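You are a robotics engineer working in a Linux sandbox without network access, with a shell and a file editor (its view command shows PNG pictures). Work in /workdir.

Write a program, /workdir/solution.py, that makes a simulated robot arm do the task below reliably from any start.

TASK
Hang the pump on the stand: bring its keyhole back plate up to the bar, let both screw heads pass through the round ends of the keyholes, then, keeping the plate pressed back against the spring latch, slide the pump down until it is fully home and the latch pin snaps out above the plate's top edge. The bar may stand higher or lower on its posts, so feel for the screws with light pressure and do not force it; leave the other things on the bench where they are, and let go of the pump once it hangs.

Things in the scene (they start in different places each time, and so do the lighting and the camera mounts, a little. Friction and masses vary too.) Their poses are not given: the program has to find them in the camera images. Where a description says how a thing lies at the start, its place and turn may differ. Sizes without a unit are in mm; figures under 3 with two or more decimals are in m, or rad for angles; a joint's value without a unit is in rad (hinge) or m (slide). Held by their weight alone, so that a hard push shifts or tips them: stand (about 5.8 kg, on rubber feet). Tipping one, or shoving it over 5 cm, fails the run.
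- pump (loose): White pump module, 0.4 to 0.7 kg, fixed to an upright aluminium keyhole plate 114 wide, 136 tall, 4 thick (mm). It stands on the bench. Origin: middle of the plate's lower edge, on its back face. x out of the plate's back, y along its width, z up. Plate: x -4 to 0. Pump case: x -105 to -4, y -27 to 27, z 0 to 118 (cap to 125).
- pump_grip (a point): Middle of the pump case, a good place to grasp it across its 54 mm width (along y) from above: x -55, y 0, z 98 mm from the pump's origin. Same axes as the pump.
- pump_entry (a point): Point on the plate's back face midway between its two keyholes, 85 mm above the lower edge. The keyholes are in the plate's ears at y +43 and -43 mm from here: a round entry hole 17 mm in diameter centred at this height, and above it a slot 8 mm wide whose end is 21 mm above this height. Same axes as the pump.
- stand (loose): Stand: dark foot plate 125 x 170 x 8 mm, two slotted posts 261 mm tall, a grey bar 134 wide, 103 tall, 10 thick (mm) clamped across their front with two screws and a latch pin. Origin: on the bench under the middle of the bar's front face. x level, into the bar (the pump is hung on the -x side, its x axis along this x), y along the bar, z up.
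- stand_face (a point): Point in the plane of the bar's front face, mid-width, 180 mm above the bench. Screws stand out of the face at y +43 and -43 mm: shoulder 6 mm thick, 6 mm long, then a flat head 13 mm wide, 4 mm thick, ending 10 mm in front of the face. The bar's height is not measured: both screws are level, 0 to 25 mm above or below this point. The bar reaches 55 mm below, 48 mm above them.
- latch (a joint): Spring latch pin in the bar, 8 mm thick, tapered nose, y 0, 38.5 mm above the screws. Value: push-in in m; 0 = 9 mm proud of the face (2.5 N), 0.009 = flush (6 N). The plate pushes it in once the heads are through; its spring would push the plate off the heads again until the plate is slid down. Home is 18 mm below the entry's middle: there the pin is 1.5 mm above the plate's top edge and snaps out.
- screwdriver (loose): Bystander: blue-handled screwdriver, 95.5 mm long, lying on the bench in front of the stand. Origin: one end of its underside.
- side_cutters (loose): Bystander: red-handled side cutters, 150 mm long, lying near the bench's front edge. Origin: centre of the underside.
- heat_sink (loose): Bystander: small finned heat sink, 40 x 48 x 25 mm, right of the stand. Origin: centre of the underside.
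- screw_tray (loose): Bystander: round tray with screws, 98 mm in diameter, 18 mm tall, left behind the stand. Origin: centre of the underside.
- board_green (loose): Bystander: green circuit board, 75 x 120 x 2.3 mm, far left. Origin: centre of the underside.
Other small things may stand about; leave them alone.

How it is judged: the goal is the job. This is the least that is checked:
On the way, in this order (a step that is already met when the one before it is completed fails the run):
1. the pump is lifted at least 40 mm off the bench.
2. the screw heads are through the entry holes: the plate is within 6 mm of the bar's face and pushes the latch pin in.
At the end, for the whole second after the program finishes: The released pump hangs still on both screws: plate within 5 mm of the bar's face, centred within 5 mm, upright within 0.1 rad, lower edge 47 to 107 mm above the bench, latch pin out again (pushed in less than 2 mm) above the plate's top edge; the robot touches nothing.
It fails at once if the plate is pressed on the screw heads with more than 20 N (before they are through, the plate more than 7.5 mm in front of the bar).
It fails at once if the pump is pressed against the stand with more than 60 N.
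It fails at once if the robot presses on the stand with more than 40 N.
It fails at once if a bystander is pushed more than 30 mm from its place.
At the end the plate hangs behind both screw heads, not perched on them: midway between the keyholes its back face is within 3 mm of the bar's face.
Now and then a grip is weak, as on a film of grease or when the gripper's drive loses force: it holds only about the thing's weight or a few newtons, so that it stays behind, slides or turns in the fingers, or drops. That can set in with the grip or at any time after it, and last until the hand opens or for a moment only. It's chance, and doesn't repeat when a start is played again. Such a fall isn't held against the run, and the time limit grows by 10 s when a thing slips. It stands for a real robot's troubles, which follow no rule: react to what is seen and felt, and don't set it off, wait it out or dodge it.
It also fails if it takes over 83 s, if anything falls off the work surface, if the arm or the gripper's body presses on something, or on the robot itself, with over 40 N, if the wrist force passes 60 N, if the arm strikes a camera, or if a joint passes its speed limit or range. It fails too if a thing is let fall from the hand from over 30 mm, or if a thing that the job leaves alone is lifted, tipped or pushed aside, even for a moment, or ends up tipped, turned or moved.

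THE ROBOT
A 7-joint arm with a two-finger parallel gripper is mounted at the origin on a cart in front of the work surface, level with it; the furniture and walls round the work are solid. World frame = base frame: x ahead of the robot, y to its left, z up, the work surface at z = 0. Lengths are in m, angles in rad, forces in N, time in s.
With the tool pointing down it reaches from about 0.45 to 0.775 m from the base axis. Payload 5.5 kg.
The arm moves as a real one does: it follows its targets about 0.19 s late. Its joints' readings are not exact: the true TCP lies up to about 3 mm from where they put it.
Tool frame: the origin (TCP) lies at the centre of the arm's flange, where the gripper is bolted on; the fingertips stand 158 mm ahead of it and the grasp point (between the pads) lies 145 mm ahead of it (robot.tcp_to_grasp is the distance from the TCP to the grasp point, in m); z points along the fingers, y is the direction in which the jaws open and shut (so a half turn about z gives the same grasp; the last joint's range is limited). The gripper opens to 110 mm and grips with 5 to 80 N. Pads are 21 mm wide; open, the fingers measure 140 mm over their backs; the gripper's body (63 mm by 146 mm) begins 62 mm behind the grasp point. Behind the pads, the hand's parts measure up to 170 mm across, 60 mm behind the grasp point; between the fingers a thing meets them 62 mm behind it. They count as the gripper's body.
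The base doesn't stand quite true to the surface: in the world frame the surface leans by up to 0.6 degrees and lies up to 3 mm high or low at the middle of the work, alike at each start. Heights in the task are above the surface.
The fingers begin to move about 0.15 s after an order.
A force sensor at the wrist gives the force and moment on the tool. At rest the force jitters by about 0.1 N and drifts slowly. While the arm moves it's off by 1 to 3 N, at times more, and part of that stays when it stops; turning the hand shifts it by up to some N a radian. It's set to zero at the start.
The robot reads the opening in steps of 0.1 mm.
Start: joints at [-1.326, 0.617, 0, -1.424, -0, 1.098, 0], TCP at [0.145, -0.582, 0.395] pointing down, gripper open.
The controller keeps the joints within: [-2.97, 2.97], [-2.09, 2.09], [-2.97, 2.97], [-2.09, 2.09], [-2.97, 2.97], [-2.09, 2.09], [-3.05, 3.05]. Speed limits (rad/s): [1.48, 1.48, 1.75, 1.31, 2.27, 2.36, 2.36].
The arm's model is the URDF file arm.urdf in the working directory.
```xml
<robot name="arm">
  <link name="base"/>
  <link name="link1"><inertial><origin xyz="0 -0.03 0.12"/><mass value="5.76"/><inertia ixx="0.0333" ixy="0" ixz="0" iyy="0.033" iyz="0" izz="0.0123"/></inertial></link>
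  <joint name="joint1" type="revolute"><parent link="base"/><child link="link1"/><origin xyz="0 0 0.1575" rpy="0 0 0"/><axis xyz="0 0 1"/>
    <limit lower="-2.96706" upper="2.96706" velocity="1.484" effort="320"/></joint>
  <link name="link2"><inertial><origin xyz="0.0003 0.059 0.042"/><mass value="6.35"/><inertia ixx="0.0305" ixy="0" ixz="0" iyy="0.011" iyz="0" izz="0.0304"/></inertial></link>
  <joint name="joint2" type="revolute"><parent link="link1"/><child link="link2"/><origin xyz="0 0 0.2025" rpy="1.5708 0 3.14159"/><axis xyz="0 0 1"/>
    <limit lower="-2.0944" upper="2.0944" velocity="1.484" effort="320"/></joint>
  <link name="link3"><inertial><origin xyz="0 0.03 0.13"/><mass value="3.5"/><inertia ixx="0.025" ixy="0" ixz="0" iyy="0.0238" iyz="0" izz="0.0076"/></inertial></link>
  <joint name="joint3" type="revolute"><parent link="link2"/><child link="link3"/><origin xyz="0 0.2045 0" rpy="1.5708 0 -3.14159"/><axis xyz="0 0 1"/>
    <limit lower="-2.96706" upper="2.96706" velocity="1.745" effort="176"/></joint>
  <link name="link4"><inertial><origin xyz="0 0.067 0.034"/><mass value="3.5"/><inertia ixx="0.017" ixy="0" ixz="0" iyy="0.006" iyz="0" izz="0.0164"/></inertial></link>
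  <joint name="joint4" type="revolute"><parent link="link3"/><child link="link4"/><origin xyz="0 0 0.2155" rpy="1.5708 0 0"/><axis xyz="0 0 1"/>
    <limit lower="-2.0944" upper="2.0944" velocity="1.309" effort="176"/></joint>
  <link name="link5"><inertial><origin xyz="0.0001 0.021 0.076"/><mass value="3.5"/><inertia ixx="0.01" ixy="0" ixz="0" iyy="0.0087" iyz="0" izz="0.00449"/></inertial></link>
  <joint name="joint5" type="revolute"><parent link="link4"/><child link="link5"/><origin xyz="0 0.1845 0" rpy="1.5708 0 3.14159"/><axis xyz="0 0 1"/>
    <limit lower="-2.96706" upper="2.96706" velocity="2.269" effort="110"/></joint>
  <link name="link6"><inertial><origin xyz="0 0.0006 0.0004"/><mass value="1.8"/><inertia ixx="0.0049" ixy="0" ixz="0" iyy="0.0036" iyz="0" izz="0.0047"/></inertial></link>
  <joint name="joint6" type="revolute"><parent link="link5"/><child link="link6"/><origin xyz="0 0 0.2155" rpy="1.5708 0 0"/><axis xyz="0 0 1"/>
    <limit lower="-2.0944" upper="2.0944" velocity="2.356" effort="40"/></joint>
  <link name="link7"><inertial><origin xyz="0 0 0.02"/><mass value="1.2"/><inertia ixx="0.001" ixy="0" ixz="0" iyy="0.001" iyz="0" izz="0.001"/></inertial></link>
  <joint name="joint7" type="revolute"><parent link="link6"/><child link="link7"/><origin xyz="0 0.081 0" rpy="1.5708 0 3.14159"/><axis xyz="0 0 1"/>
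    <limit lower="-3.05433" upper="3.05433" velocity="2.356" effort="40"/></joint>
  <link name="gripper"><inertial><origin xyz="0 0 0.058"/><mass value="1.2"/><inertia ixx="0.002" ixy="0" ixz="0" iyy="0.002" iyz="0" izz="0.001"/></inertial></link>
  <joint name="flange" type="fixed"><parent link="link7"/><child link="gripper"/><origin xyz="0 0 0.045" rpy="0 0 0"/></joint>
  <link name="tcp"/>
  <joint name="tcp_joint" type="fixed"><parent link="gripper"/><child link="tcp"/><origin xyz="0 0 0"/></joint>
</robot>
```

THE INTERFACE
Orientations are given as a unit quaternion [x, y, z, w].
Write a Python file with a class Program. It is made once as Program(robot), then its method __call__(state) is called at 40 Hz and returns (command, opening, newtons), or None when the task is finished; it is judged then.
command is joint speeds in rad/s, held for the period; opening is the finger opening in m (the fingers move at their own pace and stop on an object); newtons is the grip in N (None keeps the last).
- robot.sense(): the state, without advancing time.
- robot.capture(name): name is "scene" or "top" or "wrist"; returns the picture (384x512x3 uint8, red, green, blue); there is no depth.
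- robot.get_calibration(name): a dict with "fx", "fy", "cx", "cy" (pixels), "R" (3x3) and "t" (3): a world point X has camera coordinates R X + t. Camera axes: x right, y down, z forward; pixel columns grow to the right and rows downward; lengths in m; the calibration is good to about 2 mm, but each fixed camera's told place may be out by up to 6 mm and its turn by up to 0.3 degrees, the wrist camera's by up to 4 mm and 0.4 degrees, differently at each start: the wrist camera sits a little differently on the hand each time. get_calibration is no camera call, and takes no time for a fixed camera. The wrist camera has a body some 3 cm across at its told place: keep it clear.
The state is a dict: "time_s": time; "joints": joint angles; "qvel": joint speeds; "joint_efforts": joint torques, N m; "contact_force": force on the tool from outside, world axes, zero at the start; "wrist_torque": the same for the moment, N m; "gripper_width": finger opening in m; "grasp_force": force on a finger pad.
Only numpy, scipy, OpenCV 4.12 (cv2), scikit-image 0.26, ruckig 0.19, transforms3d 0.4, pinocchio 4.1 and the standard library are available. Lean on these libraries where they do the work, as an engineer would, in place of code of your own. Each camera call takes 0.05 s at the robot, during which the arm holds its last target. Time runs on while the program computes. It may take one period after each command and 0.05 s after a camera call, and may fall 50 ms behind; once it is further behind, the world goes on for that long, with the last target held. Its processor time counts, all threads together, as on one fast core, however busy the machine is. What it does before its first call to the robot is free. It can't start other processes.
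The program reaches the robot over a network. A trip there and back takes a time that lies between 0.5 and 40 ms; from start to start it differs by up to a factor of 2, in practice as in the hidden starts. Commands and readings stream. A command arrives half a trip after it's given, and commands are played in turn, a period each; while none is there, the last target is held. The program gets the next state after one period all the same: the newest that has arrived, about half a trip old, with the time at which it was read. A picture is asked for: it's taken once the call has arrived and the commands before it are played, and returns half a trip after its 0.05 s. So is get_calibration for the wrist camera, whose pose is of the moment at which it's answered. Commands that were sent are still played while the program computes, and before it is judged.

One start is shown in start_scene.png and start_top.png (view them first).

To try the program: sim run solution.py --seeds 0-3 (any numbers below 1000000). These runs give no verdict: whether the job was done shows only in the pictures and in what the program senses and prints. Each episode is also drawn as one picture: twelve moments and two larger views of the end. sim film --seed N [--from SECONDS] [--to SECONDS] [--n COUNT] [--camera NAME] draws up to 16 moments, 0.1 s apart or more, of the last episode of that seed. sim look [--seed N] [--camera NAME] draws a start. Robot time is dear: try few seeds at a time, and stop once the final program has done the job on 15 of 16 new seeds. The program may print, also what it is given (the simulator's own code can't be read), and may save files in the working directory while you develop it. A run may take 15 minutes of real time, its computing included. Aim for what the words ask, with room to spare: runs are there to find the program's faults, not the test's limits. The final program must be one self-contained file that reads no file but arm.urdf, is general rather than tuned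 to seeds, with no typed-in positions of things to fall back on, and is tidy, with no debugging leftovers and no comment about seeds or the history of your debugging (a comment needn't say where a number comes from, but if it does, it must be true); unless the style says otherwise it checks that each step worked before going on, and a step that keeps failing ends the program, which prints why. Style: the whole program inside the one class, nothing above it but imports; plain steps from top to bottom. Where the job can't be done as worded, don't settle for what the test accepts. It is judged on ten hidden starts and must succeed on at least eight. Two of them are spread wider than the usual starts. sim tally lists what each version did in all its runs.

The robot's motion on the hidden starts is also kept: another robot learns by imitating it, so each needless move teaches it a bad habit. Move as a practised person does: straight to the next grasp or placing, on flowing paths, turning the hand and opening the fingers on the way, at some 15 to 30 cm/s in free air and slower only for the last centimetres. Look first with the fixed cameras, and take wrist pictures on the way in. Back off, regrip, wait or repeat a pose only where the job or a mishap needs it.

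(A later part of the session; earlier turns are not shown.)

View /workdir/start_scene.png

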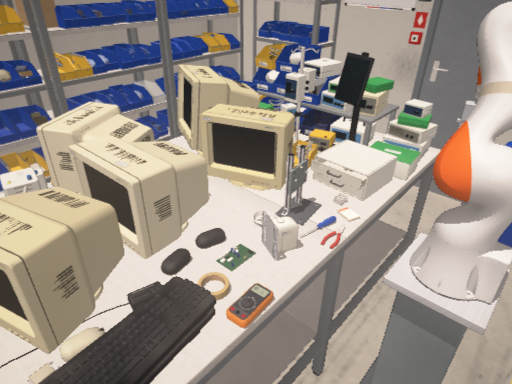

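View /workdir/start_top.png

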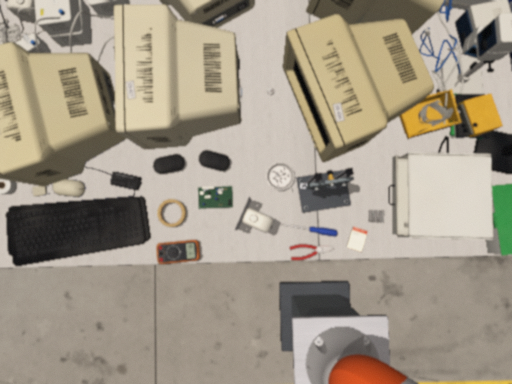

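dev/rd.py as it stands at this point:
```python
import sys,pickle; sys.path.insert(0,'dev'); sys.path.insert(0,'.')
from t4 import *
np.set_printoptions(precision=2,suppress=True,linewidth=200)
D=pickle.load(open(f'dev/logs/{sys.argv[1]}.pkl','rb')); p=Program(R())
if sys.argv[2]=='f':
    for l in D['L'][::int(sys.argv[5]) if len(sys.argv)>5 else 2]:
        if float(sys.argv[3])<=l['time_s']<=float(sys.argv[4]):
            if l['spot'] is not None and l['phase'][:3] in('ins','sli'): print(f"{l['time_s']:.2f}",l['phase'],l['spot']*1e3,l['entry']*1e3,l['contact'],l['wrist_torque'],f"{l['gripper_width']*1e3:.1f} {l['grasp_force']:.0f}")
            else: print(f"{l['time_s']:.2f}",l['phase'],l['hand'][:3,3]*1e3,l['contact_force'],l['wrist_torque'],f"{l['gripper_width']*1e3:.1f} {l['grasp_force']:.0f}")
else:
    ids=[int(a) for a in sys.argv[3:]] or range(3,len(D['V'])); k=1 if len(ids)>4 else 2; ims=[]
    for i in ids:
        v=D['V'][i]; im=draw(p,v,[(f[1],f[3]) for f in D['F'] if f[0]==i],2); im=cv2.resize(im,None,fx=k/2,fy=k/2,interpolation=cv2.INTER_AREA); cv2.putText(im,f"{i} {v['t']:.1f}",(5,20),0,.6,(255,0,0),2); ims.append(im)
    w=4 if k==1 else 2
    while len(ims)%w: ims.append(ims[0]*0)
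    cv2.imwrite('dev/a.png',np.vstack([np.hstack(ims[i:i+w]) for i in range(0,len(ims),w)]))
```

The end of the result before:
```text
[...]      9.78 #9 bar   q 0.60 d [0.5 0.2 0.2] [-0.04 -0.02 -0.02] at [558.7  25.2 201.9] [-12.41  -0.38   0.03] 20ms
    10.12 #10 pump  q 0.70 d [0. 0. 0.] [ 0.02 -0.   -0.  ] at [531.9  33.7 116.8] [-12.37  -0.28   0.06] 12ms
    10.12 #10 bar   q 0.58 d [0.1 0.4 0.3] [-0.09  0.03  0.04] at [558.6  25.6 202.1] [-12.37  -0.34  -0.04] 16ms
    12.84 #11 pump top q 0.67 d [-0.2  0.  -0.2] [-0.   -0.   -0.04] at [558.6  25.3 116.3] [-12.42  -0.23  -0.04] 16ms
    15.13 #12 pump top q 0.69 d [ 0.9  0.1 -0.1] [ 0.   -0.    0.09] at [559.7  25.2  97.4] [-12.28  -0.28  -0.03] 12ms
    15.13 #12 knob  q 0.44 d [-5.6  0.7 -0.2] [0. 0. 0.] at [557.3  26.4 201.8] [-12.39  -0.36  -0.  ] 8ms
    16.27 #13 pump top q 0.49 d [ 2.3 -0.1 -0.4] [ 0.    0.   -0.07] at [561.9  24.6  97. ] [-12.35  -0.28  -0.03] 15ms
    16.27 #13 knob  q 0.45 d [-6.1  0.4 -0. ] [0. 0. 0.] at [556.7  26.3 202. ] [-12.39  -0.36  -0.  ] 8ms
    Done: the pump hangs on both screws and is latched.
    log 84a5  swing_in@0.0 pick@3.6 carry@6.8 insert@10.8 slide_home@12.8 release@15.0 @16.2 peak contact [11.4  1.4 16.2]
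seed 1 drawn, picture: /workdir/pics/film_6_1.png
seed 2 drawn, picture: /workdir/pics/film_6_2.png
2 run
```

```bash
cd /workdir; python dev/rd.py d815 f 11.8 15.3; python dev/rd.py d815 p 5 11 12 13
```

View /workdir/dev/a.png

View /workdir/pics/film_6_1.png

```text
11.83 insert/press [-0.2  0.   0. ] [-2.77 -0.03 -0.41] [-5.28  0.14  0.4 ] [-0.2   1.11  0.  ] 53.2 60
11.88 insert/press [0.1 0.  0. ] [-2.37 -0.02 -0.47] [-5.56  0.34  0.4 ] [-0.21  1.12 -0.  ] 53.2 60
11.93 insert/press [0.3 0.  0. ] [-1.97 -0.04 -0.44] [-5.39 -0.02  0.4 ] [-0.21  1.15  0.  ] 53.2 60
11.98 insert/press [0.5 0.  0. ] [-1.6  -0.01 -0.48] [-5.49 -0.27  0.17] [-0.21  1.17 -0.  ] 53.2 60
12.03 insert/press [0.7 0.  0. ] [-1.22  0.   -0.45] [-5.46 -0.04  0.4 ] [-0.22  1.18  0.  ] 53.2 60
12.08 insert/press [0.9 0.  0. ] [-0.9  -0.02 -0.44] [-5.64  0.04 -0.02] [-0.22  1.2  -0.  ] 53.2 60
12.13 insert/press [1.1 0.  0. ] [-0.64 -0.03 -0.47] [-5.99  0.17  0.18] [-0.22  1.21  0.  ] 53.2 60
12.18 insert/press [1.3 0.  0. ] [-0.39 -0.05 -0.47] [-6.96  0.18  0.81] [-0.28  1.42 -0.05] 53.2 60
12.23 insert/press [0.53 0.   0.  ] [-0.27 -0.01 -0.5 ] [-8.68  0.38  1.19] [-0.35  1.77 -0.14] 53.2 60
12.38 slide_home/lower [ 0.49  0.   -0.8 ] [-0.11 -0.04 -0.67] [-11.06   0.14   1.31] [-0.46  2.19 -0.25] 53.2 60
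12.43 slide_home/lower [ 0.46  0.   -1.6 ] [-0.15 -0.06 -0.67] [-9.7   0.07  0.33] [-0.4   1.96 -0.2 ] 53.2 60
12.47 slide_home/lower [ 0.43  0.   -2.4 ] [-0.2  -0.06 -0.72] [-9.49  0.1   1.4 ] [-0.4   1.88 -0.18] 53.2 60
12.53 slide_home/lower [ 0.41  0.   -3.2 ] [-0.21 -0.02 -0.85] [-9.12 -0.03  1.69] [-0.41  1.81 -0.18] 53.2 60
12.57 slide_home/lower [ 0.4  0.  -4. ] [-0.2  -0.07 -1.2 ] [-8.46  0.01  1.67] [-0.4   1.73 -0.15] 53.2 60
12.62 slide_home/lower [ 0.38  0.   -4.8 ] [-0.23 -0.05 -1.71] [-8.18  0.01  1.4 ] [-0.38  1.67 -0.14] 53.2 60
12.68 slide_home/lower [ 0.37  0.   -5.6 ] [-0.28 -0.06 -2.38] [-7.87  0.17  1.81] [-0.36  1.6  -0.13] 53.2 60
12.72 slide_home/lower [ 0.36  0.   -6.4 ] [-0.28 -0.05 -3.06] [-8.03 -0.21  1.37] [-0.35  1.57 -0.11] 53.2 60
12.78 slide_home/lower [ 0.36  0.   -7.2 ] [-0.27 -0.04 -3.74] [-7.79 -0.04  1.4 ] [-0.34  1.54 -0.11] 53.2 60
12.82 slide_home/lower [ 0.35  0.   -8.  ] [-0.29 -0.04 -4.53] [-7.64  0.16  1.28] [-0.33  1.53 -0.1 ] 53.2 60
12.88 slide_home/lower [ 0.35  0.   -8.8 ] [-0.31 -0.07 -5.3 ] [-7.21  0.03  0.92] [-0.32  1.5  -0.09] 53.2 60
12.93 slide_home/lower [ 0.35  0.   -9.6 ] [-0.32 -0.04 -6.08] [-6.97 -0.08  1.42] [-0.33  1.48 -0.09] 53.2 60
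12.97 slide_home/lower [  0.35   0.   -10.4 ] [-0.33 -0.04 -6.9 ] [-7.11 -0.05  1.25] [-0.33  1.48 -0.1 ] 53.2 60
13.03 slide_home/lower [  0.34   0.   -11.2 ] [-0.33 -0.04 -7.68] [-7.62  0.14  1.25] [-0.32  1.47 -0.09] 53.2 60
13.07 slide_home/lower [  0.34   0.   -12.  ] [-0.35 -0.05 -8.47] [-7.3   0.4   1.15] [-0.31  1.45 -0.1 ] 53.2 60
13.12 slide_home/lower [  0.34   0.   -12.8 ] [-0.35 -0.04 -9.27] [-7.06  0.42  1.37] [-0.32  1.46 -0.09] 53.2 60
13.18 slide_home/lower [  0.33   0.   -13.6 ] [ -0.34  -0.04 -10.07] [-7.26  0.39  1.23] [-0.32  1.46 -0.1 ] 53.2 60
13.22 slide_home/lower [  0.33   0.   -14.4 ] [ -0.33  -0.04 -10.84] [-7.05 -0.15  1.14] [-0.32  1.46 -0.1 ] 53.2 60
13.28 slide_home/lower [  0.33   0.   -15.2 ] [ -0.36  -0.04 -11.64] [-7.11  0.21  1.  ] [-0.31  1.44 -0.1 ] 53.2 60
13.32 slide_home/lower [  0.33   0.   -16.  ] [ -0.35  -0.02 -12.46] [-7.05  0.29  0.84] [-0.32  1.44 -0.09] 53.2 60
13.38 slide_home/lower [  0.33   0.   -16.47] [ -0.37  -0.05 -13.26] [-7.12  0.39  1.09] [-0.32  1.43 -0.1 ] 53.2 60
13.43 slide_home/lower [  0.33   0.   -16.62] [ -0.36  -0.07 -14.05] [-7.09 -0.18  0.71] [-0.31  1.42 -0.1 ] 53.2 60
13.47 slide_home/lower [  0.33   0.   -16.77] [ -0.35  -0.06 -14.87] [-3.04 -0.05 -3.84] [-0.22  1.18 -0.04] 53.2 60
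13.53 slide_home/lower [  0.33   0.   -16.92] [ -0.46  -0.07 -15.72] [-4.86 -0.01 -5.01] [-0.27  1.3  -0.02] 53.2 60
13.57 slide_home/lower [  0.33   0.   -17.07] [ -0.44  -0.04 -16.29] [-4.97 -0.03 -3.96] [-0.28  1.3  -0.03] 53.2 60
13.62 slide_home/lower [  0.33   0.   -17.22] [ -0.39  -0.05 -16.65] [-4.58 -0.04 -2.44] [-0.25  1.18 -0.02] 53.2 60
13.68 slide_home/lower [  0.33   0.   -17.37] [ -0.37  -0.05 -16.94] [-5.42 -0.08 -0.9 ] [-0.26  1.24 -0.08] 53.2 60
13.72 slide_home/lower [  0.33   0.   -17.52] [ -0.33  -0.04 -17.15] [-5.24 -0.15 -3.95] [-0.33  1.35 -0.24] 53.2 60
13.78 slide_home/lower [  0.33   0.   -17.67] [ -0.42  -0.06 -17.46] [-4.39 -0.04 -3.12] [-0.28  1.17 -0.23] 53.2 60
13.82 slide_home/lower [  0.33   0.   -17.82] [ -0.34  -0.07 -17.59] [-4.7  -0.02 -1.83] [-0.28  1.16 -0.25] 53.2 60
13.88 slide_home/lower [  0.33   0.   -17.97] [ -0.31  -0.07 -17.72] [-5.38 -0.15 -0.07] [-0.3   1.25 -0.28] 53.2 60
13.93 slide_home/lower [  0.33   0.   -18.12] [ -0.3   -0.09 -17.84] [-5.93  0.15  0.68] [-0.32  1.28 -0.28] 53.2 60
13.97 slide_home/lower [  0.33   0.   -18.27] [ -0.29  -0.05 -17.98] [-5.79 -0.08  0.8 ] [-0.31  1.3  -0.29] 53.2 60
14.03 slide_home/lower [  0.33   0.   -18.42] [ -0.3   -0.08 -18.12] [-5.88 -0.16  0.51] [-0.32  1.3  -0.28] 53.2 60
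14.07 slide_home/lower [  0.33   0.   -18.57] [ -0.29  -0.04 -18.27] [-5.87  0.12  0.81] [-0.31  1.3  -0.28] 53.2 60
14.12 slide_home/lower [  0.33   0.   -18.72] [ -0.3   -0.06 -18.43] [-5.81  0.08  0.76] [-0.33  1.3  -0.28] 53.2 60
14.18 slide_home/lower [  0.33   0.   -18.87] [ -0.32  -0.08 -18.61] [-5.84  0.05  0.98] [-0.32  1.31 -0.28] 53.2 60
14.22 slide_home/lower [  0.33   0.   -19.02] [ -0.29  -0.05 -18.73] [-6.02  0.05  0.93] [-0.32  1.3  -0.28] 53.2 60
14.28 slide_home/lower [  0.33   0.   -19.17] [ -0.28  -0.05 -18.86] [-5.97  0.1   0.77] [-0.32  1.29 -0.28] 53.2 60
14.32 slide_home/lower [  0.33   0.   -19.32] [ -0.33  -0.05 -19.08] [-6.01  0.15  0.85] [-0.32  1.3  -0.28] 53.2 60
14.38 slide_home/lower [  0.33   0.   -19.47] [ -0.28  -0.06 -19.18] [-6.12  0.1   0.97] [-0.31  1.3  -0.28] 53.2 60
14.43 slide_home/lower [  0.33   0.   -19.62] [ -0.28  -0.05 -19.31] [-6.38 -0.03  1.95] [-0.28  1.36 -0.29] 53.2 60
14.47 slide_home/lower [  0.33   0.   -19.77] [ -0.3   -0.06 -19.45] [-7.17  0.22  3.4 ] [-0.24  1.44 -0.28] 53.2 60
14.53 slide_home/lower [  0.33   0.   -19.92] [ -0.29  -0.01 -19.56] [-7.96  0.13  5.19] [-0.21  1.53 -0.29] 53.2 60
14.57 slide_home/lower [  0.33   0.   -20.07] [ -0.29  -0.03 -19.68] [-8.77  0.1   7.51] [-0.21  1.65 -0.29] 53.2 60
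14.62 slide_home/lower [  0.33   0.   -20.22] [ -0.26  -0.05 -19.76] [-9.72 -0.08  9.93] [-0.23  1.78 -0.29] 53.2 60
14.68 release/open_hand/wait [590.96 180.78 148.5 ] [-10.25  -2.08   7.34] [-0.25  1.9  -0.29] 53.2 60
14.82 release/open_hand/wait [590.95 180.78 148.49] [-11.66  -2.63  10.06] [-0.3   2.05 -0.27] 53.2 60
14.87 release/open_hand/wait [590.97 180.8  148.52] [-11.41  -2.4    9.29] [-0.29  2.02 -0.28] 53.2 60
14.92 release/open_hand/wait [590.97 180.76 148.53] [-11.05  -2.22   8.66] [-0.28  1.99 -0.29] 53.2 60
14.97 release/open_hand/wait [590.98 180.77 148.53] [-0.94 -0.09 -0.72] [-0.06  0.24 -0.02] 53.8 0
15.02 release/open_hand/wait [591.42 180.85 148.6 ] [0.5  0.24 0.25] [-0.02  0.19 -0.  ] 64.9 0
15.07 release/follow [591.49 180.9  148.6 ] [0.14 0.57 0.16] [-0.04  0.23 -0.01] 77.7 0
15.12 release/follow [591.52 180.94 148.63] [-0.08  0.58  0.09] [-0.04  0.23 -0.  ] 82.5 0
15.17 release/follow [591.51 180.88 148.67] [-0.01  0.47 -0.24] [-0.03  0.23 -0.01] 84.1 0
15.22 release/follow [591.39 180.9  149.05] [-0.06  0.56 -1.04] [-0.05  0.24 -0.02] 84.7 0
15.27 release/follow [591.15 180.85 150.16] [ 0.05  1.07 -1.01] [-0.04  0.24 -0.01] 84.9 0
```

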